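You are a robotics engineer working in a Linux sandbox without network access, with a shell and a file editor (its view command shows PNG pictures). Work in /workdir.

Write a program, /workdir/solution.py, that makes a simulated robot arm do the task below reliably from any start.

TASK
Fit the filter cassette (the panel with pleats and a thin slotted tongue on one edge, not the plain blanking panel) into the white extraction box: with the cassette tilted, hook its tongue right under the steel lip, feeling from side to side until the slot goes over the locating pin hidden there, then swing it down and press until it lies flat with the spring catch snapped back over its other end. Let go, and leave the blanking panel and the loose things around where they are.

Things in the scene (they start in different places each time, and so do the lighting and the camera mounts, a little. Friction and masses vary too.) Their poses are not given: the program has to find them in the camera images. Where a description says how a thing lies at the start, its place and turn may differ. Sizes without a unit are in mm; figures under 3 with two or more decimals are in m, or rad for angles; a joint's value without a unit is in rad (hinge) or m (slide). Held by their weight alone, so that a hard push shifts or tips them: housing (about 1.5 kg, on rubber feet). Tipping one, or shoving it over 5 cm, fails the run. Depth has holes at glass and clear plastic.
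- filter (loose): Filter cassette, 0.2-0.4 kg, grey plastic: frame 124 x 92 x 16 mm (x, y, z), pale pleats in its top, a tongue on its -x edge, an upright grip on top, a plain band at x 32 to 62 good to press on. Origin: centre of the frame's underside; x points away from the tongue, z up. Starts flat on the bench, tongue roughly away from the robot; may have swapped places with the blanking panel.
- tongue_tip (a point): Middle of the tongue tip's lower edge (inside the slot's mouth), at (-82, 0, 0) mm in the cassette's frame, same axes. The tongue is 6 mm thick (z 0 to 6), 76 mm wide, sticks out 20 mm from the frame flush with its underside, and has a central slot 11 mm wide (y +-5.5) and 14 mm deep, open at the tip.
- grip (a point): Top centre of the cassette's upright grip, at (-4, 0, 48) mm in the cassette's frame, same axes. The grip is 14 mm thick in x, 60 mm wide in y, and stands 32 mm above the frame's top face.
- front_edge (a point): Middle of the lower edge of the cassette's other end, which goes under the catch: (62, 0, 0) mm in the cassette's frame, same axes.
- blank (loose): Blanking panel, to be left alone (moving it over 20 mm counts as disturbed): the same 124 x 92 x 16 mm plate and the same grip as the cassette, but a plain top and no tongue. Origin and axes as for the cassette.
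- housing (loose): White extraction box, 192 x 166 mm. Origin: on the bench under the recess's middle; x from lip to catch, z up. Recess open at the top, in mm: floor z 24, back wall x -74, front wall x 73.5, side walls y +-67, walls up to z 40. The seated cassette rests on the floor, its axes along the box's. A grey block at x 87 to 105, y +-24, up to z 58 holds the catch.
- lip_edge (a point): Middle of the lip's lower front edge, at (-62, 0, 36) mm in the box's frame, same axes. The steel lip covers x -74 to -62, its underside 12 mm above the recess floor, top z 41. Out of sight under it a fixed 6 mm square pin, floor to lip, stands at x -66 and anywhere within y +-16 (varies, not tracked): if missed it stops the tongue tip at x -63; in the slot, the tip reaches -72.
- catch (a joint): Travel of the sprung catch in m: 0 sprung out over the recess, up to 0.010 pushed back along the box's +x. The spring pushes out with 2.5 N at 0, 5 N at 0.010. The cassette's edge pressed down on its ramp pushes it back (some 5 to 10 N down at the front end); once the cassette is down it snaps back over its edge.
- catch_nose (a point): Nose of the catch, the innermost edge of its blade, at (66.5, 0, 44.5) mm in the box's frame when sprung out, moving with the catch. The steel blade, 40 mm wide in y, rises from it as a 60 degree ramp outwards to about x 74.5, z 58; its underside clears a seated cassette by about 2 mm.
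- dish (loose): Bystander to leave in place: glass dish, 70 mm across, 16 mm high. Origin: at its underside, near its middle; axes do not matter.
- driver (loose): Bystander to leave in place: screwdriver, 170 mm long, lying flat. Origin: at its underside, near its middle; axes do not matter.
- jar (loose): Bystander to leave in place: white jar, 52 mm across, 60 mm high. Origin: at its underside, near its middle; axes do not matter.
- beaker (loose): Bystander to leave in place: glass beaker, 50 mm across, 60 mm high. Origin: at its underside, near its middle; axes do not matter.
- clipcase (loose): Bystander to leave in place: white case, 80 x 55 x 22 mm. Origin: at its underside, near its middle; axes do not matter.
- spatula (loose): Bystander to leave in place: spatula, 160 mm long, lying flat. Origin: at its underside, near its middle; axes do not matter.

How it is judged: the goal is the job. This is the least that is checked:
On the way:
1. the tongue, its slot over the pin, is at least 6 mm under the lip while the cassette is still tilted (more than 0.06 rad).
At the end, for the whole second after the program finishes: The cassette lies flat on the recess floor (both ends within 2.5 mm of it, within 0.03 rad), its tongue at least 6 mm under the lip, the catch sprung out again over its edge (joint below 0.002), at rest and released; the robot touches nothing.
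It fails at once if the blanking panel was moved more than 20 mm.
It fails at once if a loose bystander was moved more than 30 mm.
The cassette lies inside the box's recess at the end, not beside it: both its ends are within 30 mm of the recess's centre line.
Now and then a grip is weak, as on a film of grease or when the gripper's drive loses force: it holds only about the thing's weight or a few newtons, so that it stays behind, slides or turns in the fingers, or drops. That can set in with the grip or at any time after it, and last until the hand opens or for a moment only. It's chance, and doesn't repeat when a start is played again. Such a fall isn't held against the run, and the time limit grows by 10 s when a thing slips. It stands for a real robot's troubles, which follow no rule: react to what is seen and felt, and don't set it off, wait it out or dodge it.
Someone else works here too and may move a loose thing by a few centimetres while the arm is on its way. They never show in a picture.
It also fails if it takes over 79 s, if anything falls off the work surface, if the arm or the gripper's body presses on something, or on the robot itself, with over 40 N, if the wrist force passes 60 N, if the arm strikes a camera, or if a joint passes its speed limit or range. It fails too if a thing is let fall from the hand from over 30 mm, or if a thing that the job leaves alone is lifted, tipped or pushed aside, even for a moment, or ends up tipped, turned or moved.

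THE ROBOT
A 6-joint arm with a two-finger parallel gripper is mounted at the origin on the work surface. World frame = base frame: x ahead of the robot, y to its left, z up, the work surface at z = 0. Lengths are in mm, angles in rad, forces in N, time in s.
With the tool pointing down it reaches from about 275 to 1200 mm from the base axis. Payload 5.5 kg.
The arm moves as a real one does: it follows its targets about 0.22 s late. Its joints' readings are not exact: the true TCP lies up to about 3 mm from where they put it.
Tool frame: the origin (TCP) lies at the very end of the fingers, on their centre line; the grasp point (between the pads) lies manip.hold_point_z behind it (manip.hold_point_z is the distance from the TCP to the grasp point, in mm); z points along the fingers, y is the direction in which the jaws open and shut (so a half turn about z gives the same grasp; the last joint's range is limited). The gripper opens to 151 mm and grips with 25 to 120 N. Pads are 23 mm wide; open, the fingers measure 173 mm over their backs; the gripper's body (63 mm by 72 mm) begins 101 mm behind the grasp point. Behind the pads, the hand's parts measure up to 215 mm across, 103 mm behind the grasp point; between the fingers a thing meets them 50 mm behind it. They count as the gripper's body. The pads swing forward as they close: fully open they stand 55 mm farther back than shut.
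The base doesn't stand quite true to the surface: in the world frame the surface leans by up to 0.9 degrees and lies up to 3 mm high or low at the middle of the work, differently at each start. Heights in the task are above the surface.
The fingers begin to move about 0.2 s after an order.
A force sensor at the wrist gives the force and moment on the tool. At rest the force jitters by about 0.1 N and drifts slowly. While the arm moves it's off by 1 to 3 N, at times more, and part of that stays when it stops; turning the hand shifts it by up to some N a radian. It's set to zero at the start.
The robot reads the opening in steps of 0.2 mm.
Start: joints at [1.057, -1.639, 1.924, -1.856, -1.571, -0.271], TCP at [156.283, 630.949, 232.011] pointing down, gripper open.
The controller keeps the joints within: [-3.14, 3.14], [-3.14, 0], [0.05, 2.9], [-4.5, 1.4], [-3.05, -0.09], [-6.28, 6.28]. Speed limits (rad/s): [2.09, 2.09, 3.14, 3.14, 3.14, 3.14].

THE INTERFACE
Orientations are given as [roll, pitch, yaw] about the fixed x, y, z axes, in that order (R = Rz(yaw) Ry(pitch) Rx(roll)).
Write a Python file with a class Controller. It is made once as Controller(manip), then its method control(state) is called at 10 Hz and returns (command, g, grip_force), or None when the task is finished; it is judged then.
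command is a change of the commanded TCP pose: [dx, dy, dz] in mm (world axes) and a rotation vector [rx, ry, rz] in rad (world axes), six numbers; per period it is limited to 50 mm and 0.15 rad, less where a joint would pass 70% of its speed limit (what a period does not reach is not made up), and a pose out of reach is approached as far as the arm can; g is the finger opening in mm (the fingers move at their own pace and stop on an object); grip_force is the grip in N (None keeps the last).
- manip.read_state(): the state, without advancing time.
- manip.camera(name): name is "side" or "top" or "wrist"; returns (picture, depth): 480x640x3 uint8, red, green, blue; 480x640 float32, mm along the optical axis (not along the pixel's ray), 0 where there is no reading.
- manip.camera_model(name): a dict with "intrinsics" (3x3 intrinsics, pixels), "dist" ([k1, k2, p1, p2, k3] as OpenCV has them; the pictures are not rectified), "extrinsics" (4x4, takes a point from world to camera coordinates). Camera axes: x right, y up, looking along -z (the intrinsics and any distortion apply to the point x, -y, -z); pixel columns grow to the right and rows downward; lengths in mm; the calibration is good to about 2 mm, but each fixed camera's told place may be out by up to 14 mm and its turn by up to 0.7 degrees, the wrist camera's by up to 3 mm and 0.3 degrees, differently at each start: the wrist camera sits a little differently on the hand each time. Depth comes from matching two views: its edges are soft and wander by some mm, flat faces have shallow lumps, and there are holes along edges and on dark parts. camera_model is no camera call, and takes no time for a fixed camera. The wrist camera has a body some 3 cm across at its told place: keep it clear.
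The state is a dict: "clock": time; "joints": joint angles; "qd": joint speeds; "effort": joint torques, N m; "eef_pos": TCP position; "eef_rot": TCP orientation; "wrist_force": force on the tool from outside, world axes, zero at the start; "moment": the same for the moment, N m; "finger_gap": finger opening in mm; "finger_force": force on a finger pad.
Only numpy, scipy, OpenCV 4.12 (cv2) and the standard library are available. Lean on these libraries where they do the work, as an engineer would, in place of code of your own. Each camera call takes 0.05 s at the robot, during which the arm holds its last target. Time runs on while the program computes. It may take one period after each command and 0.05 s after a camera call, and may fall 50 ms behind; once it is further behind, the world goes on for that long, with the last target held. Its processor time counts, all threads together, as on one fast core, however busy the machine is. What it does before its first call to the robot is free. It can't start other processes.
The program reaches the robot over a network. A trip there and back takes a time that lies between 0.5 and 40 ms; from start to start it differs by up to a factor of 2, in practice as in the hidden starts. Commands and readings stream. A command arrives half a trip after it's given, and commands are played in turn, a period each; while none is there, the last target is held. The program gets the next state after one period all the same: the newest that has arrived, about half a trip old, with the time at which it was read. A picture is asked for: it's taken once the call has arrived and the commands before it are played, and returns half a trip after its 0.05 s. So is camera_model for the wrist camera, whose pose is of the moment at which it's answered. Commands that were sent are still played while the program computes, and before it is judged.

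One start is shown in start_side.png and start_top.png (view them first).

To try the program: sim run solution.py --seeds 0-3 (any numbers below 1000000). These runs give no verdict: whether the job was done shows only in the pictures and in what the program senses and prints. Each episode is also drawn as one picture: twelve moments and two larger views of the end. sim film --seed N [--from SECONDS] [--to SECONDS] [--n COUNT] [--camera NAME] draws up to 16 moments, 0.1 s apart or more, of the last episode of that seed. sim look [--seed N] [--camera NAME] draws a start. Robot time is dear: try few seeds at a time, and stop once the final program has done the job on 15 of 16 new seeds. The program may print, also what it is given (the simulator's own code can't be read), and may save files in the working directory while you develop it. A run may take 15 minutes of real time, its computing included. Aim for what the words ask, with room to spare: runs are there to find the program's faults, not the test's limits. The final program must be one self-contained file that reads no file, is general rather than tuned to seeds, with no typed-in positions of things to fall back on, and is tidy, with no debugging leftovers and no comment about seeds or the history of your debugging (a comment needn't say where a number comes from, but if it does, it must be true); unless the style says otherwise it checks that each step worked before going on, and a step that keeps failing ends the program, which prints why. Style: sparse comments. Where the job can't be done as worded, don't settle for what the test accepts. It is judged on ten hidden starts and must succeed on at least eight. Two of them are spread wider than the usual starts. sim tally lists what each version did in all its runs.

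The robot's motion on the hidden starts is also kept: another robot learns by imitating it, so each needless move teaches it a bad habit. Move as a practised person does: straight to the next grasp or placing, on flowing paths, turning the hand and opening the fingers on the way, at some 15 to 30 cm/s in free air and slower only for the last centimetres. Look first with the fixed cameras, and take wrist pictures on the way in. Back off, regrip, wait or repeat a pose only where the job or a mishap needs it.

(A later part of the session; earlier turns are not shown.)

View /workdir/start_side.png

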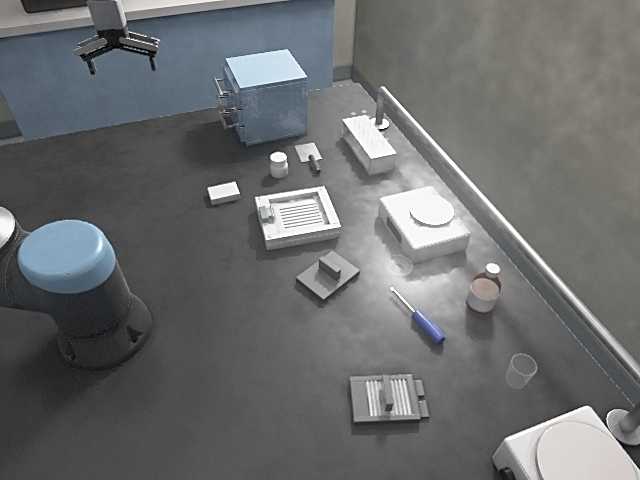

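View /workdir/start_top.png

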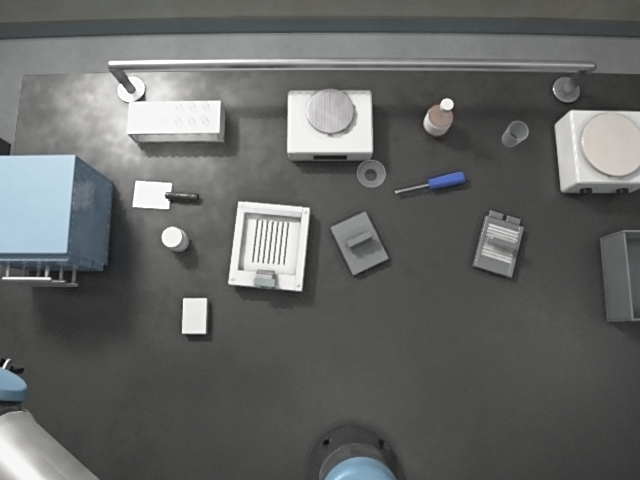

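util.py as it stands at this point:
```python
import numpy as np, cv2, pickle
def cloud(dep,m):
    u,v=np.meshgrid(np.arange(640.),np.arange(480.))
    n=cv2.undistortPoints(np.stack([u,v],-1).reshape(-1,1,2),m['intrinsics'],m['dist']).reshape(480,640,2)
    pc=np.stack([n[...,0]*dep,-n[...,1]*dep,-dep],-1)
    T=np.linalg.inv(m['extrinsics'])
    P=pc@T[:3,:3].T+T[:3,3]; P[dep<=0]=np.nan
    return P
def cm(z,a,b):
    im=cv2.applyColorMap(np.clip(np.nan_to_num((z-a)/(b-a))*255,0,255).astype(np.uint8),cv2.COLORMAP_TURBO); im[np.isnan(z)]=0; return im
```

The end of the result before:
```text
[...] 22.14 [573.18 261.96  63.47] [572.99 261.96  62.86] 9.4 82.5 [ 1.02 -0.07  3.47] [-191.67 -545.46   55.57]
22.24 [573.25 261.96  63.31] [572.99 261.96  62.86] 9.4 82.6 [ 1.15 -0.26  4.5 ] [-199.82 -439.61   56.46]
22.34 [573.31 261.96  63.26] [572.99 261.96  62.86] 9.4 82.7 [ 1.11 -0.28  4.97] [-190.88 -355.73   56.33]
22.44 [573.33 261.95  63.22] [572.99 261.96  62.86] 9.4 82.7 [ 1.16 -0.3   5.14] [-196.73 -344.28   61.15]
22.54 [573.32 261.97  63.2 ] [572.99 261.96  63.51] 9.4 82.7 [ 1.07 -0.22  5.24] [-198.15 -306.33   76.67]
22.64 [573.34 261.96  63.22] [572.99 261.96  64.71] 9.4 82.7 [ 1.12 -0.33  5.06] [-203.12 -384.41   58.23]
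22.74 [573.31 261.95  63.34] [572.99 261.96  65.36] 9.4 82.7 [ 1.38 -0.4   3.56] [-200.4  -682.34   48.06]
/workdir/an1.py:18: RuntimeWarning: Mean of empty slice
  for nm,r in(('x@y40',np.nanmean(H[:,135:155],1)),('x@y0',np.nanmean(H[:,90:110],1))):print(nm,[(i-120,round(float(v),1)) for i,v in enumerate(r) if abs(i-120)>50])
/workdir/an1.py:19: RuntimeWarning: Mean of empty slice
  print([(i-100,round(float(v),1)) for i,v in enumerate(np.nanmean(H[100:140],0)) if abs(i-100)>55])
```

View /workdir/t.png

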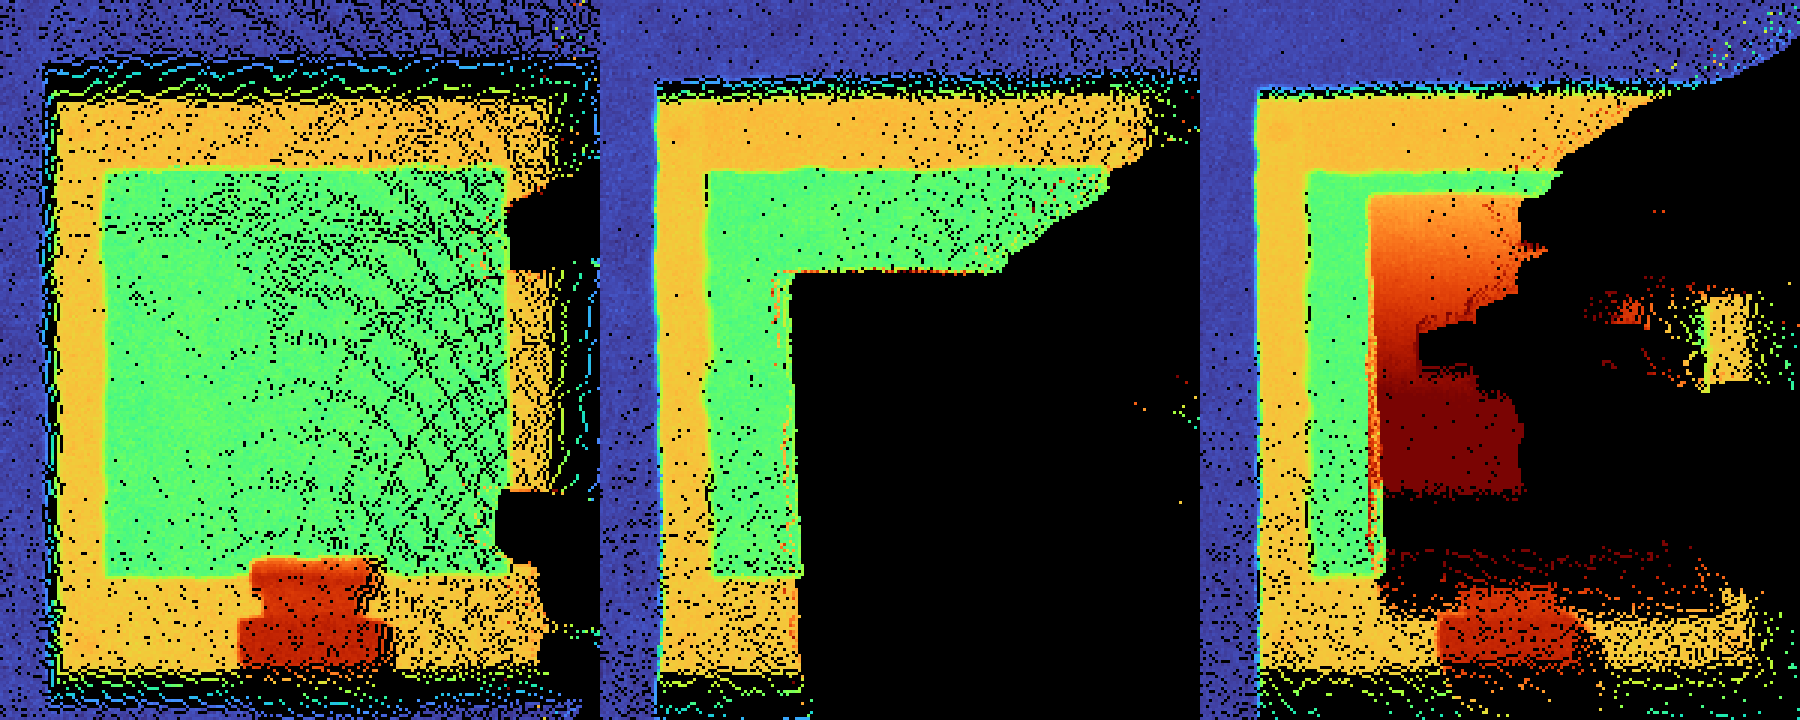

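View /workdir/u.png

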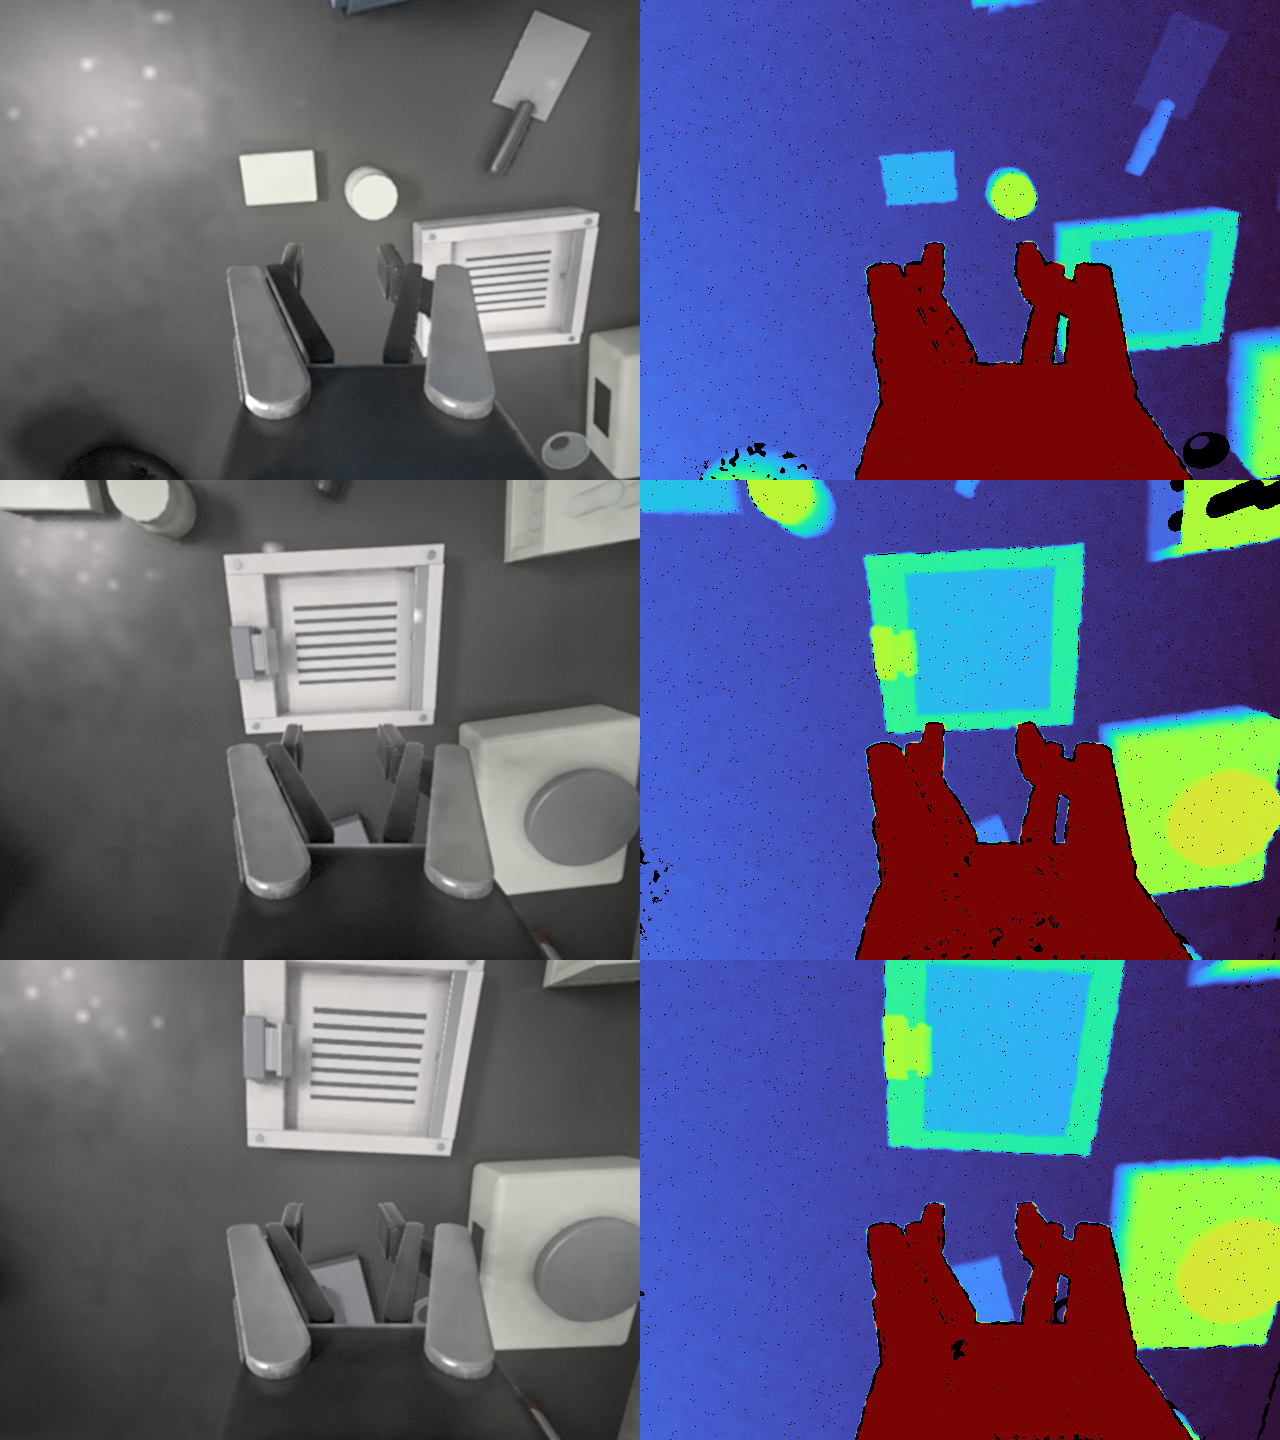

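```bash
cd /workdir; cat > vis.py <<'E'
"""Fit the filter cassette into the extraction box. Units: mm, rad, N, s."""
from collections import namedtuple

import cv2
import numpy as np
from scipy import ndimage
from scipy.interpolate import BSpline
from scipy.spatial.transform import Rotation

cv2.setNumThreads(1)
inv, norm = np.linalg.inv, np.linalg.norm


def pose(position=(0, 0, 0), rotvec=(0, 0, 0)):
    T = np.eye(4)
    T[:3, :3] = Rotation.from_rotvec(rotvec).as_matrix()
    T[:3, 3] = position
    return T


def apply(T, points):
    return np.asarray(points) @ T[:3, :3].T + T[:3, 3]


def turn_between(A, B):
    return Rotation.from_matrix(B[:3, :3] @ A[:3, :3].T).as_rotvec()


def yaw_of(T):
    return np.arctan2(T[1, 0], T[0, 0])


def on_slope(position, slope, yaw):
    """Pose on a plane of the given (dz/dx, dz/dy), its x axis heading along yaw."""
    heading = np.array([np.cos(yaw), np.sin(yaw)])
    x, z = np.r_[heading, heading @ slope], np.r_[-slope, 1]
    axes = np.column_stack([x, np.cross(z, x), z])
    T = pose(position)
    T[:3, :3] = axes / norm(axes, axis=0)
    return T


def ease(u):
    u = np.clip(u, 0, 1)
    return u * u * (3 - 2 * u)


class Shape:
    """A thing as seen from above: blocks (x0, x1, y0, y1, top), sampled on faces and edges."""

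    def __init__(self, blocks, spacing):
        self.blocks = np.array(blocks, float)
        self.radius = np.hypot(abs(self.blocks[:, :2]).max(), abs(self.blocks[:, 2:4]).max())
        faces, edges = [], []
        for x0, x1, y0, y1, z in blocks:
            xs, ys = (np.linspace(a + 5, b - 5, int((b - a - 10) / spacing) + 2)
                      for a, b in ((x0, x1), (y0, y1)))
            faces += [(x, y, z) for x in xs for y in ys]
            edges += [(x, y, z, n, 0, 0) for x, n in ((x0, -1), (x1, 1))
                      for y in np.arange(y0 + 4, y1 - 3, 3)]
            edges += [(x, y, z, 0, n, 0) for y, n in ((y0, -1), (y1, 1))
                      for x in np.arange(x0 + 4, x1 - 3, 3)]
        faces, edges = np.array(faces), np.array(edges)
        self.faces = faces[self.height(*faces.T[:2], grow=4) <= faces[:, 2] + 1]
        drops = self.height(*(edges[:, :2] + 2 * edges[:, 3:5]).T) < edges[:, 2] - 4
        self.edges, self.normals = edges[drops, :3], edges[drops, 3:]

    def height(self, x, y, grow=0):
        z = np.zeros(np.shape(x), np.float32)
        for x0, x1, y0, y1, top in self.blocks + grow * np.array([-1, 1, -1, 1, 0]):
            z[(x >= x0) & (x <= x1) & (y >= y0) & (y <= y1) & (z < top)] = top
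        return z


PANEL_BLOCKS = [(-62, 62, -46, 46, 16), (-11, 3, -30, 30, 48)]
TONGUE_BLOCKS = [(-82, -62, -38, -5.5, 6), (-82, -62, 5.5, 38, 6)]
PANEL = Shape(PANEL_BLOCKS, 6)
TONGUE = Shape(TONGUE_BLOCKS, 3)
CASSETTE = Shape(PANEL_BLOCKS + TONGUE_BLOCKS, 6)
BOX = Shape([(-62, 73.5, -67, 67, 24), (-87, -62, -67, 67, 41), (73.5, 105, -67, 67, 40),
             (-87, 105, -83, -67, 40), (-87, 105, 67, 83, 40),
             (87, 105, -24, 24, 58), (68, 87, -20, 20, 57)], 9)
GRIP_TOP = np.array([-4, 0, 48])

Fit = namedtuple("Fit", "pose faces edges")


class View:
    """One rectified colour and depth picture, and where it was taken from."""

    def __init__(self, picture, depth, model, camera_pose, tool_pose=None):
        self.K = np.asarray(model["intrinsics"])
        self.camera = camera_pose @ np.diag([1, -1, -1, 1])
        self.tool = tool_pose
        known = (depth > 0).astype(np.float32)
        weight = cv2.blur(known, (3, 3))
        filled = cv2.blur(depth, (3, 3)) / np.where(weight > 0.05, weight, np.nan)
        maps = cv2.initUndistortRectifyMap(self.K, np.asarray(model["dist"]), None, self.K,
                                           depth.shape[::-1], cv2.CV_32FC1)
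        self.depth = cv2.remap(np.where(depth > 0, depth, filled), *maps, cv2.INTER_LINEAR,
                               borderValue=np.nan)
        self.grey = cv2.remap(cv2.cvtColor(picture, cv2.COLOR_RGB2GRAY), *maps, cv2.INTER_LINEAR)

    def sample(self, image, points):
        q = apply(inv(self.camera), points) @ self.K.T
        return ndimage.map_coordinates(image, [q[..., 1] / q[..., 2], q[..., 0] / q[..., 2]],
                                       output=float, order=1, cval=np.nan)

    def seen(self, T, points):
        """The surface met by the lines of sight through the points, all in frame T."""
        to_camera = inv(self.camera) @ T
        q = apply(to_camera, points)
        scale = self.sample(self.depth, apply(T, points)) / q[..., 2]
        return apply(inv(to_camera), q * scale[..., None])

    def cloud(self):
        """World points, without the hand and the smear along deep edges."""
        stride = 1 if self.tool is None else 2
        spread = cv2.morphologyEx(np.nan_to_num(self.depth), cv2.MORPH_GRADIENT, np.ones((3, 3)))
        v, u = np.multiply(np.nonzero(((spread < 25) & (self.depth > 0))[::stride, ::stride]), stride)
        rays = np.column_stack([u, v, np.ones(len(u))]) @ inv(self.K).T
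        points = apply(self.camera, rays * self.depth[v, u, None])
        if self.tool is not None:
            points = points[apply(inv(self.tool), points)[:, 2] > 5]
        return points


def fit_bench(points):
    """The bench as (a, b, c) of z = a x + b y + c."""
    points = points[abs(points[:, 2]) < 45][::15]
    A, z = np.column_stack([points[:, :2], np.ones(len(points))]), points[:, 2]
    plane = np.array([0, 0, np.median(z)])
    for tolerance in (20, 10, 6, 4, 3):
        near = abs(A @ plane - z) < tolerance
        plane = np.linalg.lstsq(A[near], z[near], rcond=None)[0]
    return plane


def refine(view, shape, T, reaches=(9, 6, 6)):
    """Fit a shape's top faces and edges to the depth; also gives the share of each that agrees."""
    up = np.tile([0., 0, 1], (len(shape.faces), 1))
    model, normals = np.vstack([shape.faces, shape.edges]), np.vstack([up, shape.normals])
    rows = np.arange(len(shape.edges))
    for reach in reaches:
        s = np.linspace(-reach, reach, 25)
        across = view.seen(T, shape.edges[:, None] + s[:, None] * shape.normals[:, None])
        z = across[..., 2] - shape.edges[:, 2:]
        top, foot = z[:, :2].mean(1), z[:, -2:].mean(1)
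        above = z - (top + foot)[:, None] / 2
        i = np.maximum((above < 0).argmax(1), 1)
        u = above[rows, i - 1] / np.maximum(above[rows, i - 1] - above[rows, i], 1e-6)
        middle = across[rows, i - 1] + u[:, None] * (across[rows, i] - across[rows, i - 1])
        # Half way down a step lies on the wall if that faces the camera, else behind the rim.
        offset = np.minimum(s[i - 1] + u * (s[1] - s[0]),
                            ((middle - shape.edges) * shape.normals).sum(1))
        offset[~((abs(top) < reach * 0.6) & (top - foot > 3.5))] = np.nan
        rise = view.seen(T, shape.faces)[:, 2] - shape.faces[:, 2]
        error = np.r_[rise, offset]
        valid = abs(error) < reach + 2
        J = np.hstack([normals, np.cross(model, normals) / 50])[valid]
        delta = np.zeros(6)
        for scale in (6, 3, 1.5, 0.8, 0.8):
            W = J.T / (1 + ((error[valid] - J @ delta) / scale) ** 2)
            delta = np.linalg.solve(W @ J + 0.3 * np.eye(6), W @ error[valid])
        T = T @ pose(delta[:3], delta[3:] / 50)
    tolerance = max(2, norm(T[:3, 3] - view.camera[:3, 3]) / 300)
    valid[valid] = abs(error[valid] - J @ delta) < tolerance
    return Fit(T, valid[:len(up)].mean(), valid[len(up):].mean())


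class HeightMap:
    """Heights above the bench on a grid, for coarse searches by template."""

    def __init__(self, points, centre, half_size, cell):
        self.bench, self.cell = fit_bench(points), cell
        self.corner = np.asarray(centre[:2]) - half_size
        size = (np.broadcast_to(half_size, 2) * 2 / cell).astype(int)
        z = points[:, 2] - points[:, :2] @ self.bench[:2] - self.bench[2]
        ij = np.round((points[:, :2] - self.corner) / cell).astype(int)
        inside = ((ij >= 0) & (ij < size)).all(1)
        index = np.ravel_multi_index(ij[inside].T, size)
        count = np.bincount(index, minlength=size.prod()).reshape(size)
        total = np.bincount(index, np.clip(z[inside], -5, 150), size.prod()).reshape(size)
        distance, nearest = ndimage.distance_transform_edt(count == 0, return_indices=True)
        self.z = (total / np.maximum(count, 1))[tuple(nearest)].astype(np.float32)
        self.known = (distance <= 1).astype(np.float32)

    def grid(self, radius, yaw):
        n = int(radius / self.cell) + 1
        X, Y = np.mgrid[-n:n + 1, -n:n + 1] * self.cell
        return X * np.cos(yaw) + Y * np.sin(yaw), Y * np.cos(yaw) - X * np.sin(yaw)

    def soften(self, template):
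        return cv2.GaussianBlur(template, (0, 0), 2.5 / self.cell)

    @staticmethod
    def correlate(image, kernel):
        return cv2.filter2D(image, -1, kernel.astype(np.float32), borderType=cv2.BORDER_REPLICATE)

    def point(self, i, j, height=0):
        xy = self.corner + self.cell * np.array([i, j])
        return np.r_[xy, self.bench @ np.r_[xy, 1] + height]

    def find_box(self, yaws):
        costs = []
        for yaw in yaws:
            x, y = self.grid(BOX.radius + 10, yaw)
            t, mask = self.soften(BOX.height(x, y)), BOX.height(x, y, grow=10) > 0
            cost = (self.correlate(np.where(self.known, self.z ** 2, np.float32(100)), mask)
                    - 2 * self.correlate(self.z * self.known, t * mask)
                    + self.correlate(self.known, t * t * mask))
            costs.append(cost / mask.sum())
        k, i, j = np.unravel_index(np.argmin(costs), np.shape(costs))
        return on_slope(self.point(i, j), self.bench[:2], yaws[k])

    def find_panels(self, yaws, count):
        """Poses of the likeliest upright grips on a plate, which may be raised or tilted."""
        costs, planes = [], []
        for yaw in yaws:
            x, y = self.grid(56, yaw)
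            mask = (abs(x) < 36) & (abs(y) < 42)
            t = self.soften(PANEL.height(x + GRIP_TOP[0], y) - GRIP_TOP[2].item())
            level = t[mask].mean()
            t = (t - level) * mask
            cost = self.correlate(self.z ** 2, mask) - 2 * self.correlate(self.z, t) + (t * t).sum()
            plane = []
            for basis in (x * mask, y * mask, 1. * mask):
                plane.append(self.correlate(self.z, basis) / (basis ** 2).sum())
                cost -= plane[-1] ** 2 * (basis ** 2).sum()
            plane[2] -= level
            costs.append(cost / mask.sum())
            planes.append(plane)
        best, cost = np.argmin(costs, 0), np.min(costs, 0)
        for _ in range(count):
            i, j = np.unravel_index(cost.argmin(), cost.shape)
            cv2.circle(cost, (int(j), int(i)), int(30 / self.cell), 1e9, -1)
            yaw, (a, b, height) = yaws[best[i, j]], (p[i, j] for p in planes[best[i, j]])
            slope = pose(rotvec=(0, 0, yaw))[:2, :2] @ (a, b) + self.bench[:2]
            yield on_slope(self.point(i, j, height), slope, yaw) @ pose(-GRIP_TOP)


def fit_panel(view, guess):
    """The better fit of a panel either way round on its grip."""
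    half_turn = pose(GRIP_TOP) @ pose(rotvec=(0, 0, np.pi)) @ pose(-GRIP_TOP)
    fits = [refine(view, CASSETTE, T, (14, 9, 6, 6)) for T in (guess, guess @ half_turn)]
    return fits


def pleat_contrast(view, T):
    """How much paler the pleated part of a panel is than its plain band."""
    x, y, z = PANEL.faces.T
    grey = view.sample(view.grey, apply(T, PANEL.faces))
    top = (abs(view.seen(T, PANEL.faces)[:, 2] - 16) < 5) & (z == 16) & (abs(y) < 36)
    pleats, band = grey[top & (x > -52) & (x < 28)], grey[top & (x > 36)]
    return np.percentile(pleats, 85) / np.median(band) if len(pleats) and len(band) else 0


def tongue_height(view, T):
    return np.median(np.nan_to_num(view.seen(T, TONGUE.faces)[:, 2]))
E
cat > an2.py <<'E'
from vis import *;import pickle,time
np.set_printoptions(precision=2,suppress=True,linewidth=200)
def tcp(st):
    T=np.eye(4);T[:3,:3]=Rotation.from_euler('xyz',st['eef_rot']).as_matrix();T[:3,3]=st['eef_pos'];return T
def sh(T): return np.r_[T[:3,3],Rotation.from_matrix(T[:3,:3]).as_euler('xyz',degrees=True)]
if __name__=='__main__':
  for i in range(8):
    d=pickle.load(open(f'data/a{i}.pkl','rb'));t=time.time()
    v=View(*d['top'],inv(d['top'][2]['extrinsics']));P=v.cloud();P=P[(abs(P[:,:2]-(530,0))<(330,600)).all(1)]
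    H=HeightMap(P,(530,0),np.array([330,600]),4);t1=time.time()
    B=H.find_box(np.arange(36)*np.pi/18);f=refine(v,BOX,B,(14,9,9));print(i,sh(f.pose),f[1:],t1-t,time.time()-t1)
    for g in H.find_panels(np.pi/2+np.arange(18)*np.pi/18,3):
        for f in fit_panel(v,g):print('   ',sh(f.pose),np.array([*f[1:],pleat_contrast(v,f.pose),tongue_height(v,f.pose)]))
    print(time.time()-t)
  log,pics=pickle.load(open('data/p1_blank.pkl','rb'))
  X=inv(tcp(pics[0][5]))@inv(pics[0][2]['extrinsics'])
  for p in pics[2:]:
    if p[0] in('t','s'):continue
    t=time.time();T=tcp(p[4]);v=View(*p[1],p[2],T@X,T);t1=time.time()
    f=refine(v,BOX,pose((592,260,-2),(0,0,3.03)),(20,14,9,6,6))
    print(p[0],sh(f.pose),np.array(f[1:]),'vel',(p[4]['eef_pos']-p[3]['eef_pos'])/(p[4]['clock']-p[3]['clock']),round(t1-t,3),round(time.time()-t1,3))
    if p[4]['clock']>10:
        G=np.eye(4);G[:3,:3]=[[0,-1,0],[-1,0,0],[0,0,-1]];G[:3,3]=(-4,0,22)
        f=refine(v,PANEL,T@inv(G));print('      held',sh(inv(f.pose)@T),np.array(f[1:]))
E
OMP_NUM_THREADS=1 python3 an2.py
```

```text
0 [571.42 156.74  11.23  -0.29  -0.29 157.18] (np.float64(0.893719806763285), np.float64(0.92018779342723)) 0.051238059997558594 0.2142808437347412
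    [536.34  -4.46   9.69  -0.97  -0.74 165.  ] [0.82 0.61 1.07 2.51]
    [540.08  -5.42   9.54   0.92  -0.96 -15.16] [0.8  0.54 0.94 2.99]
    [ 610.5  -137.62    6.71   -0.93    0.28 -165.75] [0.91 0.83 1.51 7.34]
    [ 610.78 -137.65    6.34    1.44   -0.52   14.25] [0.83 0.58 1.2  3.27]
    [666.27 350.72  -2.37  -0.48  -0.36 155.93] [ 0.79  0.    0.96 14.68]
    [673.12 349.25  -2.38   0.47   0.41 -23.93] [ 0.8   0.01  1.04 16.44]
0.4862098693847656
1 [584.28 276.94  -5.73  -0.62  -0.58 174.92] (np.float64(0.8623188405797102), np.float64(0.8309859154929577)) 0.034523963928222656 0.21421265602111816
    [ 464.65 -211.81  -10.55   -1.11   -0.45 -143.3 ] [0.93 0.81 1.23 7.72]
    [ 464.23 -212.05  -10.93    1.26    0.02   36.68] [0.83 0.55 1.2  2.99]
    [ 522.96    9.38   -7.95   -0.48   -2.33 -168.02] [0.84 0.73 0.91 2.25]
    [524.87   9.63  -7.92   0.4    1.02  14.54] [0.76 0.52 1.14 1.59]
    [587.44 442.28 -21.3   -1.19  -0.33 149.87] [ 0.78  0.02  0.97 15.5 ]
    [603.73 434.16 -20.81   2.3    1.6  -31.32] [ 0.79  0.02  1.01 13.21]
0.46769165992736816
2 [526.52 174.61  10.83  -0.6    0.56 162.97] (np.float64(0.8647342995169082), np.float64(0.9131455399061033)) 0.03375363349914551 0.21563720703125
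    [497.4  -70.46   7.13  -1.74  -0.73 161.8 ] [0.84 0.68 1.02 2.36]
    [502.25 -71.67   7.     1.95   0.92 -18.49] [0.83 0.56 0.97 2.46]
    [ 491.1  -293.07    3.89    1.57   -0.07 -171.52] [0.92 0.75 1.29 8.35]
    [ 492.34 -292.95    3.65   -1.73    0.14    9.14] [ 0.83  0.61  1.24 -0.32]
    [614.5  392.24  -0.11  -1.96  -0.5  139.77] [ 0.77  0.01  0.89 17.12]
    [613.15 390.24  -0.1    2.16   0.63 -36.21] [ 0.8   0.02  1.18 14.87]
0.4658188819885254
3 [ 498.15  265.28   -0.24    0.2     0.89 -164.19] (np.float64(0.8478260869565217), np.float64(0.8474178403755869)) 0.031358957290649414 0.21428680419921875
    [ 497.68    8.08   -1.36    1.35    1.27 -148.69] [0.93 0.79 1.39 7.95]
    [499.28   8.88  -1.77  -1.19  -0.64  32.34] [0.88 0.6  1.12 2.14]
    [ 507.69 -292.94    1.27   -0.59   -0.29  154.81] [0.82 0.66 0.99 2.02]
    [ 516.08 -296.82    1.36    1.16   -0.86  -25.25] [0.79 0.47 1.   7.94]
    [640.63 356.11 -15.54   1.25   0.63 169.68] [ 0.75  0.01  1.19 16.88]
    [649.15 353.1  -14.98  -0.89  -0.46 -11.12] [ 0.77  0.    1.01 16.51]
0.4575967788696289
4 [564.97 160.91  -7.64   0.22  -0.82 161.06] (np.float64(0.8599033816425121), np.float64(0.903755868544601)) 0.0328214168548584 0.20768141746520996
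    [488.5  -44.51  -7.     0.12  -3.44 172.87] [0.87 0.63 0.97 4.11]
    [490.   -44.81  -6.71   0.07   2.84  -7.49] [ 0.74  0.58  1.05 -2.2 ]
    [ 480.46 -338.67   -7.36    0.85   -0.98  144.37] [ 0.83  0.79  1.3  11.09]
    [ 483.55 -341.18   -7.85   -1.09    1.84  -35.68] [0.86 0.75 1.34 2.3 ]
    [ 633.19  383.08  -24.82   -1.16   -0.15 -179.55] [ 0.78  0.02  0.96 14.55]
    [642.08 381.99 -24.93   1.41   0.82   1.6 ] [ 0.78  0.02  1.07 15.38]
0.4533393383026123
5 [532.02 329.71  -2.12  -0.72   0.48 174.81] (np.float64(0.8526570048309179), np.float64(0.8873239436619719)) 0.03409004211425781 0.20803499221801758
    [ 476.27  -19.9    -8.32   -0.05    0.14 -174.43] [0.88 0.68 1.07 2.64]
    [477.63 -19.81  -8.49   0.24  -0.76   5.06] [0.83 0.65 0.94 2.  ]
    [ 396.16 -341.27  -12.26    0.6    -0.74  138.43] [0.86 0.82 1.33 7.84]
    [ 398.39 -343.7   -12.79   -0.04    1.74  -42.65] [0.84 0.75 1.33 0.84]
    [669.44 391.24 -16.93   0.15   1.08 169.15] [ 0.54  0.    1.03 12.27]
    [679.16 391.68 -16.73   2.27   1.21 -10.86] [ 0.65  0.01  1.62 37.84]
0.4563138484954834
6 [449.52 239.3    7.31   0.45  -0.3  166.87] (np.float64(0.8309178743961353), np.float64(0.8732394366197183)) 0.0326387882232666 0.2080059051513672
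    [ 491.03 -128.28    7.27    1.75   -0.6  -176.81] [0.91 0.83 1.2  7.89]
    [ 491.06 -128.42    6.99   -1.81    0.34    2.83] [0.8  0.61 1.16 2.31]
    [ 532.34 -282.81    9.3    -0.7    -0.85  164.24] [0.84 0.74 0.95 0.69]
    [ 532.78 -282.74    9.17    0.85   -0.22  -15.14] [0.82 0.59 1.07 2.97]
    [637.01 354.06 -10.77   0.16   0.59 160.81] [ 0.81  0.    0.98 15.59]
    [643.23 350.14 -10.66  -0.1   -0.55 -20.56] [ 0.81  0.    1.02 16.32]
0.45391273498535156
7 [431.14 266.6   -1.38  -0.97   1.13 177.85] (np.float64(0.8260869565217391), np.float64(0.9014084507042254)) 0.03352189064025879 0.2076880931854248
    [510.86  -7.51  -3.47  -0.32  -0.62 161.31] [0.85 0.69 1.08 1.92]
    [511.69  -7.6   -3.51   0.3   -0.13 -18.71] [0.81 0.68 0.93 0.73]
    [ 531.71 -153.85   -5.48    0.72   -0.57  164.4 ] [0.87 0.76 1.37 9.93]
    [ 534.74 -154.96   -5.81   -0.61    2.26  -16.52] [ 0.82  0.74  1.21 -2.71]
    [658.04 371.08 -11.86  -1.49   0.53 154.76] [ 0.77  0.    1.18 15.64]
    [668.02 369.87 -11.66   2.1    0.1  -27.72] [ 0.77  0.03  1.08 15.59]
0.45783042907714844
mv [599.25 246.44  -5.57   0.2   -1.02 174.41] [0.74 0.6 ] vel [ 241.03 -228.44  -45.67] 0.005 0.006
mv [600.19 246.55  -4.77   0.06  -1.09 174.33] [0.68 0.55] vel [ 236.26 -223.79  -44.8 ] 0.004 0.006
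mv [598.46 249.26  -3.88   0.09  -1.01 174.1 ] [0.8  0.66] vel [ 190.22 -182.18  -35.81] 0.003 0.006
box [590.94 258.38  -1.59   0.04  -1.04 173.92] [0.96 0.81] vel [ 0.6  -0.62 -0.23] 0.004 0.006
mv [589.63 254.01  -2.15   0.07  -1.05 174.36] [0.98 0.9 ] vel [-18.81 -81.34 -11.18] 0.004 0.006
mv [588.64 250.23  -2.45  -0.05  -0.95 174.65] [0.9  0.69] vel [ -34.79 -151.58  -20.39] 0.004 0.006
mv [588.77 250.43  -1.93  -0.1   -0.99 174.51] [0.47 0.43] vel [ -33.65 -142.05  -19.79] 0.004 0.006
cas [593.42 255.86  -1.24   0.16  -0.68 174.  ] [0.11 0.17] vel [-0.1  -0.31 -0.05] 0.004 0.005
cas2 [593.38 257.86  -1.3   -0.53  -0.02 173.01] [0.   0.01] vel [ 0.2  -0.47 -1.63] 0.004 0.005
cas3 [592.   260.    -2.     0.     0.   173.61] [0. 0.] vel [ 0.08 -0.12 -1.06] 0.004 0.005
      held [ -3.4   -1.54  22.45 179.24   0.37 -89.74] [0.67 0.7 ]
held [592.   260.    -2.     0.     0.   173.61] [0. 0.] vel [-0.06 -0.06 -0.09] 0.004 0.005
      held [ -7.76  -1.46  23.15 179.04   0.14 -90.27] [0.6 0.6]
lift [592.84 255.9   -1.12   0.25  -0.83 174.11] [0.04 0.06] vel [-0.31  0.09  1.49] 0.004 0.005
      held [ -7.78  -2.24  23.31 179.22   0.26 -90.68] [0.53 0.4 ]
mv [594.26 266.05  -1.37  -0.02  -1.58 173.22] [0.5  0.43] vel [ 27.   190.36   1.83] 0.004 0.006
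      held [ -8.13  -5.86  23.29 179.34   0.13 -88.56] [0.57 0.48]
mv [592.35 265.79  -1.3    0.31  -1.58 173.44] [0.82 0.72] vel [ 24.45 177.25   1.54] 0.004 0.006
      held [ -7.75  -6.01  23.27 179.24   0.2  -90.77] [0.6 0.5]
hover [590.65 257.88  -0.6    0.21  -1.13 174.27] [0.46 0.52] vel [ 0.23  1.51 -0.12] 0.004 0.006
      held [ -7.68  -5.73  23.25 179.3    0.32 -90.76] [0.6  0.49]
hover2 [590.39 258.03  -0.82   0.07  -1.05 173.95] [0.44 0.52] vel [-0.02 -0.07 -0.38] 0.004 0.006
      held [ -7.75  -2.98  23.34 179.26   0.24 -90.87] [0.59 0.56]
touch [590.72 258.1   -0.76   0.14  -1.02 173.81] [0.43 0.58] vel [0.28 0.05 0.26] 0.004 0.006
      held [ -7.62  -2.51  23.31 179.24   0.32 -91.07] [0.6  0.58]
```

```bash
cd /workdir; cat > an3.py <<'E'
from an2 import *
from util import cm
log,pics=pickle.load(open('data/p1_blank.pkl','rb'))
X=inv(tcp(pics[0][5]))@inv(pics[0][2]['extrinsics'])
ims=[]
for p in pics:
  if p[0] in('lift','hover','touch'):
    T=tcp(p[4]);v=View(*p[1],p[2],T@X,T)
    G=np.eye(4);G[:3,:3]=[[0,-1,0],[-1,0,0],[0,0,-1]];G[:3,3]=(-7.7,-1.5,23.3)
    C=T@inv(G)
    for x in(-40,0,40):
        pts=np.array([(x,y,16) for y in np.arange(-40,-56,-1.)]);print(p[0],v.seen(C,pts)[:,2].round())
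    print(v.sample(v.grey,apply(C,pts)).round())
    d=p[1][1].copy();d[d==0]=np.nan
    ims.append(np.hstack([cv2.resize(a[170:330,220:450],None,fx=3,fy=3,interpolation=0) for a in(p[1][0][...,::-1],cm(d,180,330))]))
    for r in[(9,6,6),(9,6,6,6,6,6)]:
        f=refine(v,PANEL,C,r);print(sh(inv(f.pose)@T),f[1:])
cv2.imwrite('t.png',np.vstack(ims))
ims=[]
for i in range(8):
    d=pickle.load(open(f'data/a{i}.pkl','rb'));ims.append(cv2.resize(d['top'][0][160:330,300:540,::-1],None,fx=2,fy=2,interpolation=2))
cv2.imwrite('u.png',np.vstack([np.hstack(ims[:4]),np.hstack(ims[4:])]))
E
python3 an3.py
```

View /workdir/t.png

View /workdir/u.png

```text
lift [ 16.  15.  16.  15.  16.  16.  14.   9. -15. -71. -87. -88. -88. -89. -89. -88.]
lift [ 16.  16.  17.  16.  16.  16.  14.  10.  -8. -56. -87. -88. -88. -89. -89. -88.]
lift [ 16.  18.  17.  17.  17.  16.  15.   8. -13. -64. -88. -88. -87. -87. -88. -87.]
[150. 152. 152. 153. 153. 153. 145. 139. 128. 100.  85.  87.  90.  88.  89.  89.]
[ -7.92  -6.61  23.35 179.25   0.57 -89.39] (np.float64(0.5807560137457045), np.float64(0.4887640449438202))
[ -7.78  -7.64  23.34 179.18   0.35 -90.71] (np.float64(0.5292096219931272), np.float64(0.25842696629213485))
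hover [ 16.  16.  16.  15.  16.  16.  14.  11.  -2. -32. -54. -55. -56. -56. -55. -56.]
hover [ 16.  16.  17.  16.  17.  16.  15.  10.  -7. -49. -72. -72. -71. -72. -72. -72.]
hover [  16.   17.   17.   17.   16.   15.   14.    6.  -21.  -73.  -93.  -97. -100. -101. -103. -105.]
[133. 136. 136. 137. 138. 135. 135. 140. 155. 171. 177. 175. 174. 178. 176. 175.]
[ -7.68  -5.72  23.25 179.3    0.31 -90.76] (np.float64(0.6013745704467354), np.float64(0.48314606741573035))
[ -7.77  -1.97  23.21 179.33   0.03 -90.08] (np.float64(0.5532646048109966), np.float64(0.5056179775280899))
touch [ 16.  16.  16.  16.  16.  15.  15.  12.   5.  -5. -10.  -9.  -9.  -9.  -9.  -9.]
touch [ 17.  16.  16.  16.  17.  16.  15.  11.   1. -16. -23. -23. -23. -23. -23. -23.]
touch [ 16.  17.  17.  17.  16.  16.  14.   7.  -9. -32. -37. -38. -38. -39. -37. -38.]
[134. 134. 134. 135. 136. 135. 133. 137. 131. 121. 115. 115. 118. 122. 124. 123.]
[ -7.63  -2.55  23.31 179.24   0.31 -91.07] (np.float64(0.5979381443298969), np.float64(0.5786516853932584))
[ -7.62  -2.56  23.3  179.24   0.3  -91.08] (np.float64(0.5979381443298969), np.float64(0.5786516853932584))
```

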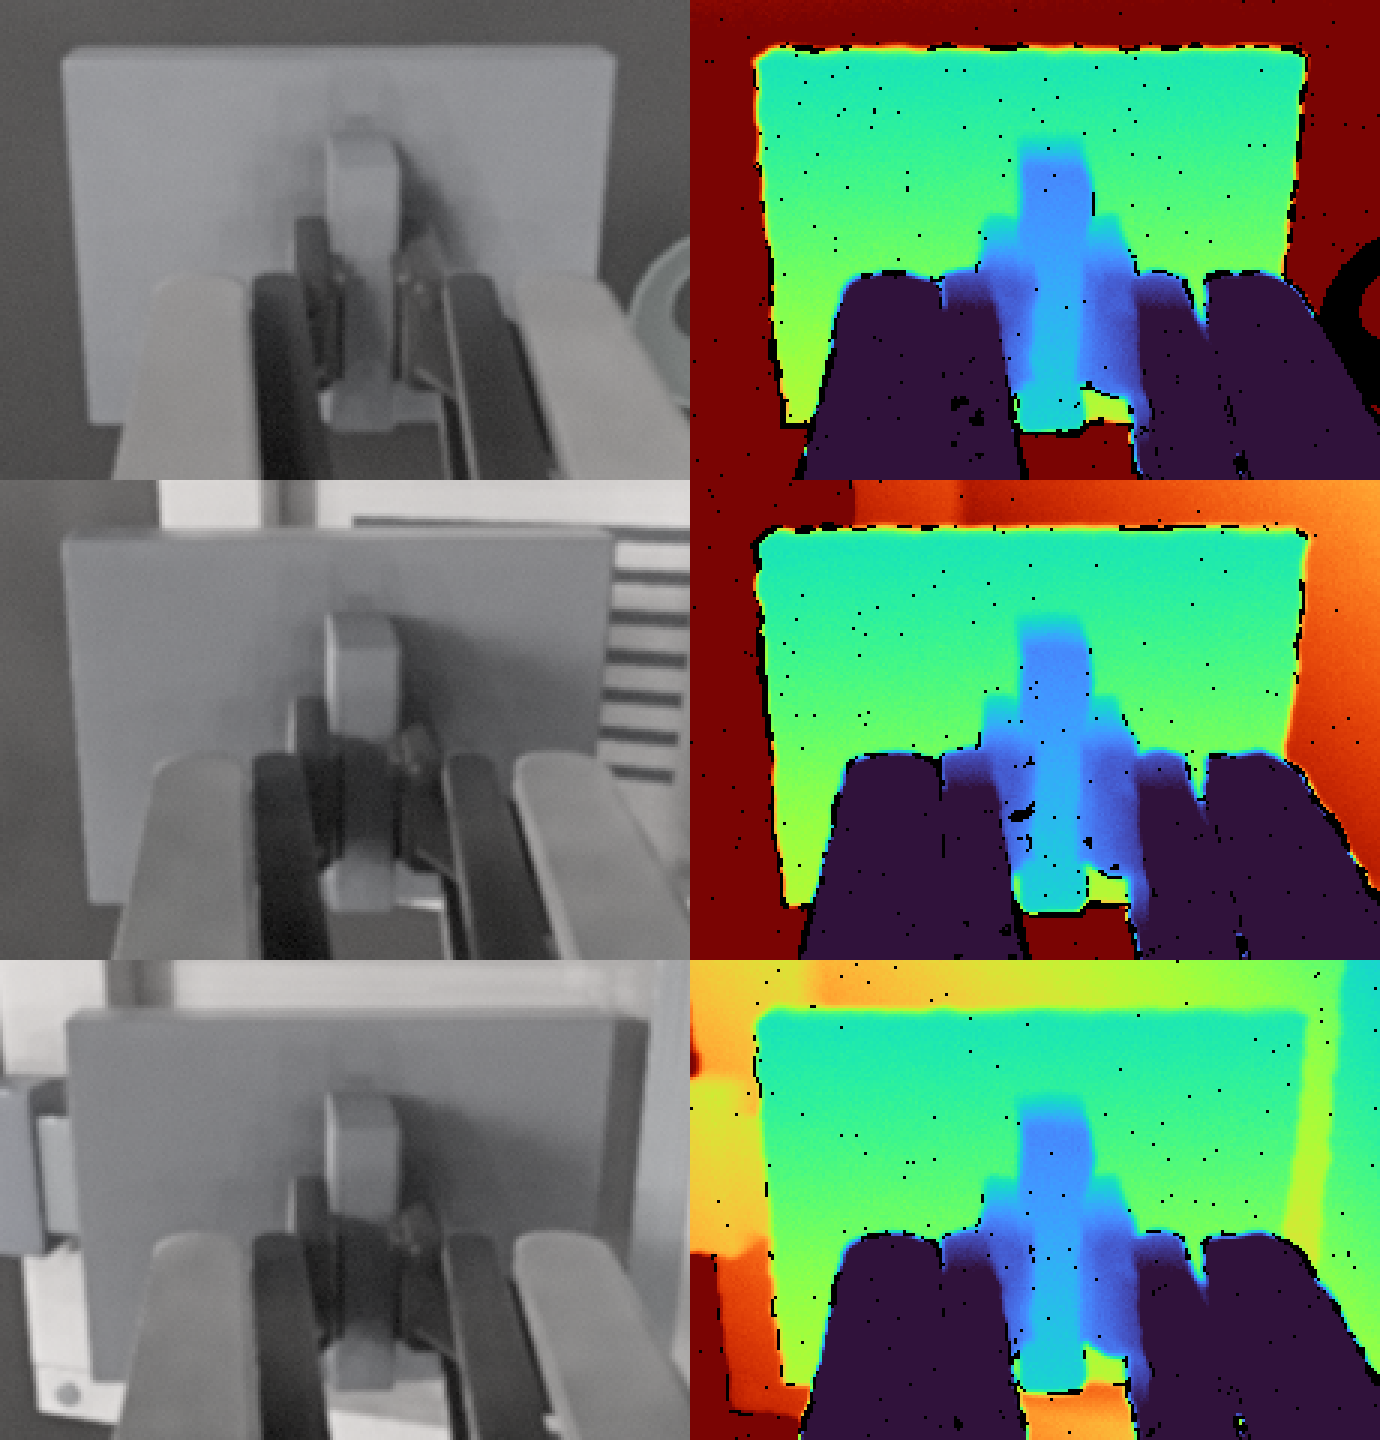

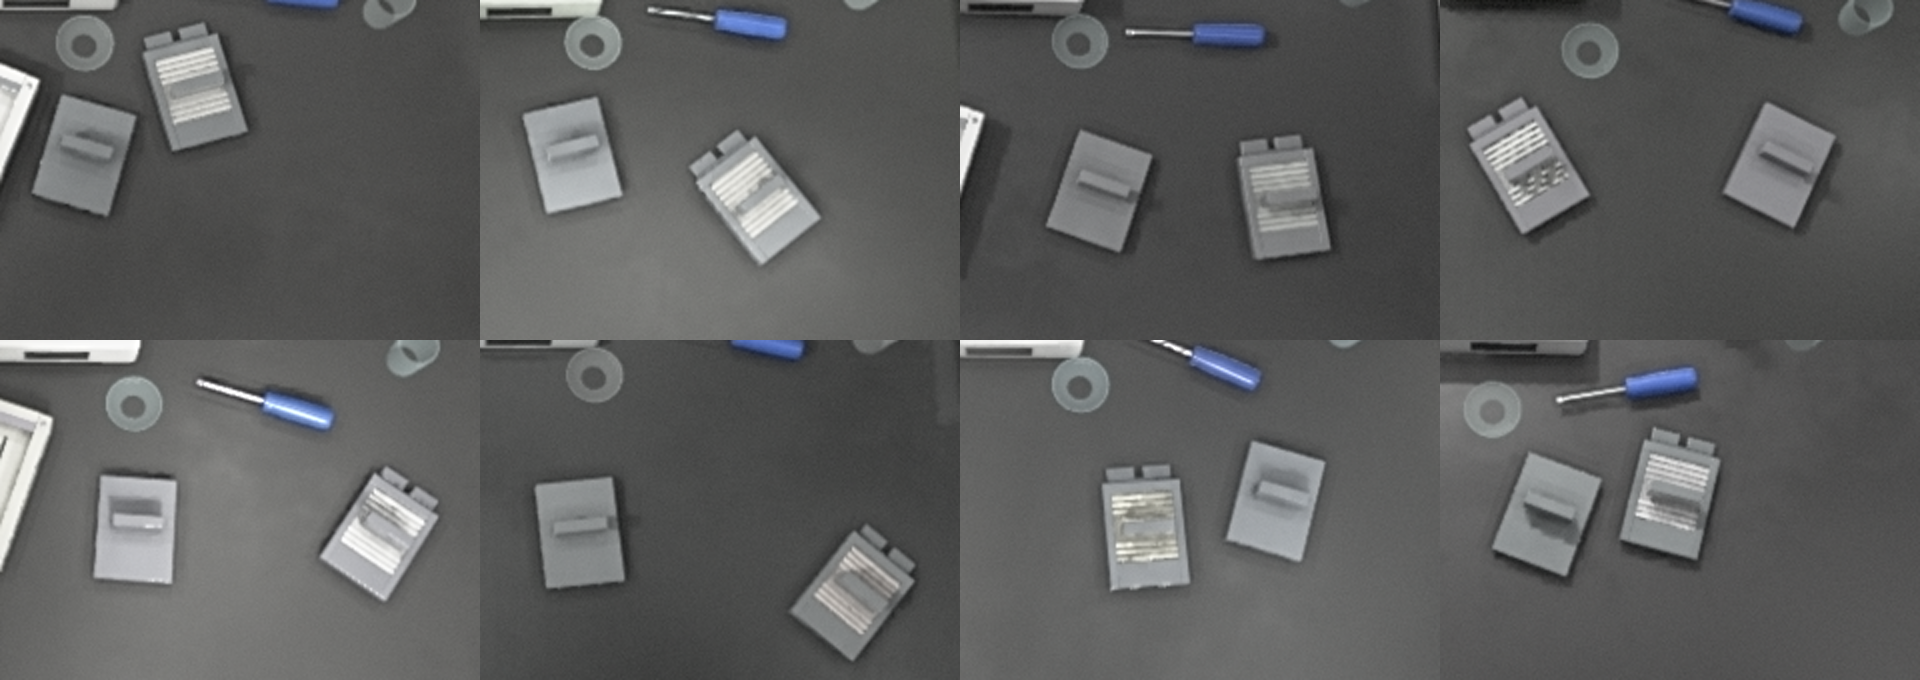

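```bash
cd /workdir; python3 - <<'E'
s=open('vis.py').read()
s=s.replace("from scipy.interpolate import BSpline\n","")
a=s.index("        # Half way down");b=s.index("        offset[~(")
s=s[:a]+'''        offset = s[i - 1] + u * (s[1] - s[0])
        # A wall that faces the camera is met below its rim, but no lower than its foot.
        parallax = np.minimum(((middle - shape.edges) * shape.normals).sum(1) - offset, 0)
        offset += parallax * shape.edges[:, 2] / (shape.edges[:, 2] - np.minimum(middle[:, 2], 0))
'''+s[b:]
s=s[:s.index("def fit_panel")]
s+='''def stripes(view, T):
    """Relative strength of stripes across a panel where the pleats would be."""
    x, y = np.mgrid[-52:30, -30:31:4]
    points = np.stack([x, y, np.full(x.shape, 16)], -1)
    grey = np.log(np.nan_to_num(view.sample(view.grey, apply(T, points))) + 5)
    ripple = ndimage.uniform_filter1d(grey - ndimage.median_filter(grey, (13, 1)), 4, axis=1)
    visible = abs(view.seen(T, points)[..., 2] - 16) < 6
    return np.median(abs(ripple[visible])) if visible.any() else 0.0


def tongue_step(view, T):
    """How far the place of the tongue stands above the like place at the other end."""
    def error(points):
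        height = view.seen(T, points)[:, 2]
        height = height[height < 30]
        return np.median(np.minimum(abs(height - 6), 6)) if len(height) > 10 else 3.0
    return error(TONGUE.faces * (-1, 1, 1)) - error(TONGUE.faces)


def find_cassette(view, heights, yaws, count):
    """The best-striped panel among the likeliest grips, or None."""
    half_turn = pose(GRIP_TOP, (0, 0, np.pi)) @ pose(-GRIP_TOP)
    panels = []
    for guess in heights.find_panels(yaws, count):
        fits = [refine(view, CASSETTE, T, (14, 9, 6, 6)) for T in (guess, guess @ half_turn)]
        fit = max(fits, key=lambda f: f.faces + f.edges + 0.03 * tongue_step(view, f.pose))
        if fit.good:
            panels.append((stripes(view, fit.pose), fit.pose))
    strength, T = max(panels, key=lambda panel: panel[0], default=(0, None))
    return T if strength > MIN_STRIPES else None
'''
s=s.replace('''Fit = namedtuple("Fit", "pose faces edges")
''','''MIN_STRIPES = 0.012


class Fit(namedtuple("Fit", "pose faces edges")):
    @property
    def good(self):
        return self.faces > 0.25 and self.edges > 0.3
''').replace("48])\n\nMIN","48])\nMIN")
open('vis.py','w').write(s)
E
cat > an4.py <<'E'
from an2 import *
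for i in range(8):
  for n in('top','side'):
    d=pickle.load(open(f'data/a{i}.pkl','rb'));t=time.time()
    v=View(*d[n],inv(d[n][2]['extrinsics']));P=v.cloud();P=P[(abs(P[:,:2]-(530,0))<(330,600)).all(1)]
    H=HeightMap(P,(530,0),np.array([330,600]),4);Y=np.arange(12)*np.pi/12
    T=find_cassette(v,H,Y,3);print(i,n,None if T is None else sh(T),[round(float(stripes(v,refine(v,PANEL,g,(14,9,6)).pose)),4) for g in H.find_panels(Y,2)])
E
python3 an4.py; python3 an3.py | grep float
```

```text
0 top [ 610.49 -137.61    6.71   -0.92    0.27 -165.76] [0.0014, 0.0137]
0 side None [0.0019, 0.0062]
1 top [ 464.75 -211.93  -10.55   -1.19   -0.47 -143.22] [0.0109, 0.0006]
1 side None [0.0047, 0.0035]
2 top [ 491.18 -293.07    3.89    1.58   -0.09 -171.62] [0.0024, 0.0122]
2 side None [0.0013, 0.0034]
3 top [ 497.68    8.08   -1.36    1.35    1.27 -148.69] [0.0493, 0.0009]
3 side None [0.0012, 0.0037]
4 top None [0.001, 0.0166]
4 side [ 489.17 -340.38   -1.78    1.06   -1.31  144.61] [0.0022, 0.0773]
5 top [ 396.07 -341.36  -12.27    0.48   -0.78  138.28] [0.0018, 0.0207]
5 side [ 397.54 -342.54   -2.27    0.83   -1.34  139.56] [0.1746, 0.0019]
6 top [ 491.03 -128.25    7.27    1.75   -0.6  -176.85] [0.0274, 0.0]
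6 side [ 500.87 -118.74   10.34   -1.01   -1.1  -177.22] [0.0004, 0.0044]
7 top [ 531.71 -153.69   -5.43    0.64   -0.39  164.36] [0.045, 0.0009]
7 side [ 524.89 -142.88    1.     -1.56   -0.7   166.26] [0.0679, 0.0014]
[ -7.82  -1.86  23.37 179.13   0.42 -90.08] (np.float64(0.6013745704467354), np.float64(0.5730337078651685))
[ -7.82  -1.86  23.36 179.13   0.42 -90.08] (np.float64(0.6013745704467354), np.float64(0.5730337078651685))
[ -7.7   -1.8   23.24 179.32   0.3  -90.06] (np.float64(0.6013745704467354), np.float64(0.5674157303370787))
[ -7.71  -1.82  23.23 179.32   0.3  -90.06] (np.float64(0.6013745704467354), np.float64(0.5617977528089888))
[ -7.65  -2.    23.32 179.24   0.38 -90.34] (np.float64(0.6013745704467354), np.float64(0.5898876404494382))
[ -7.65  -2.    23.32 179.24   0.38 -90.34] (np.float64(0.6013745704467354), np.float64(0.5898876404494382))
```

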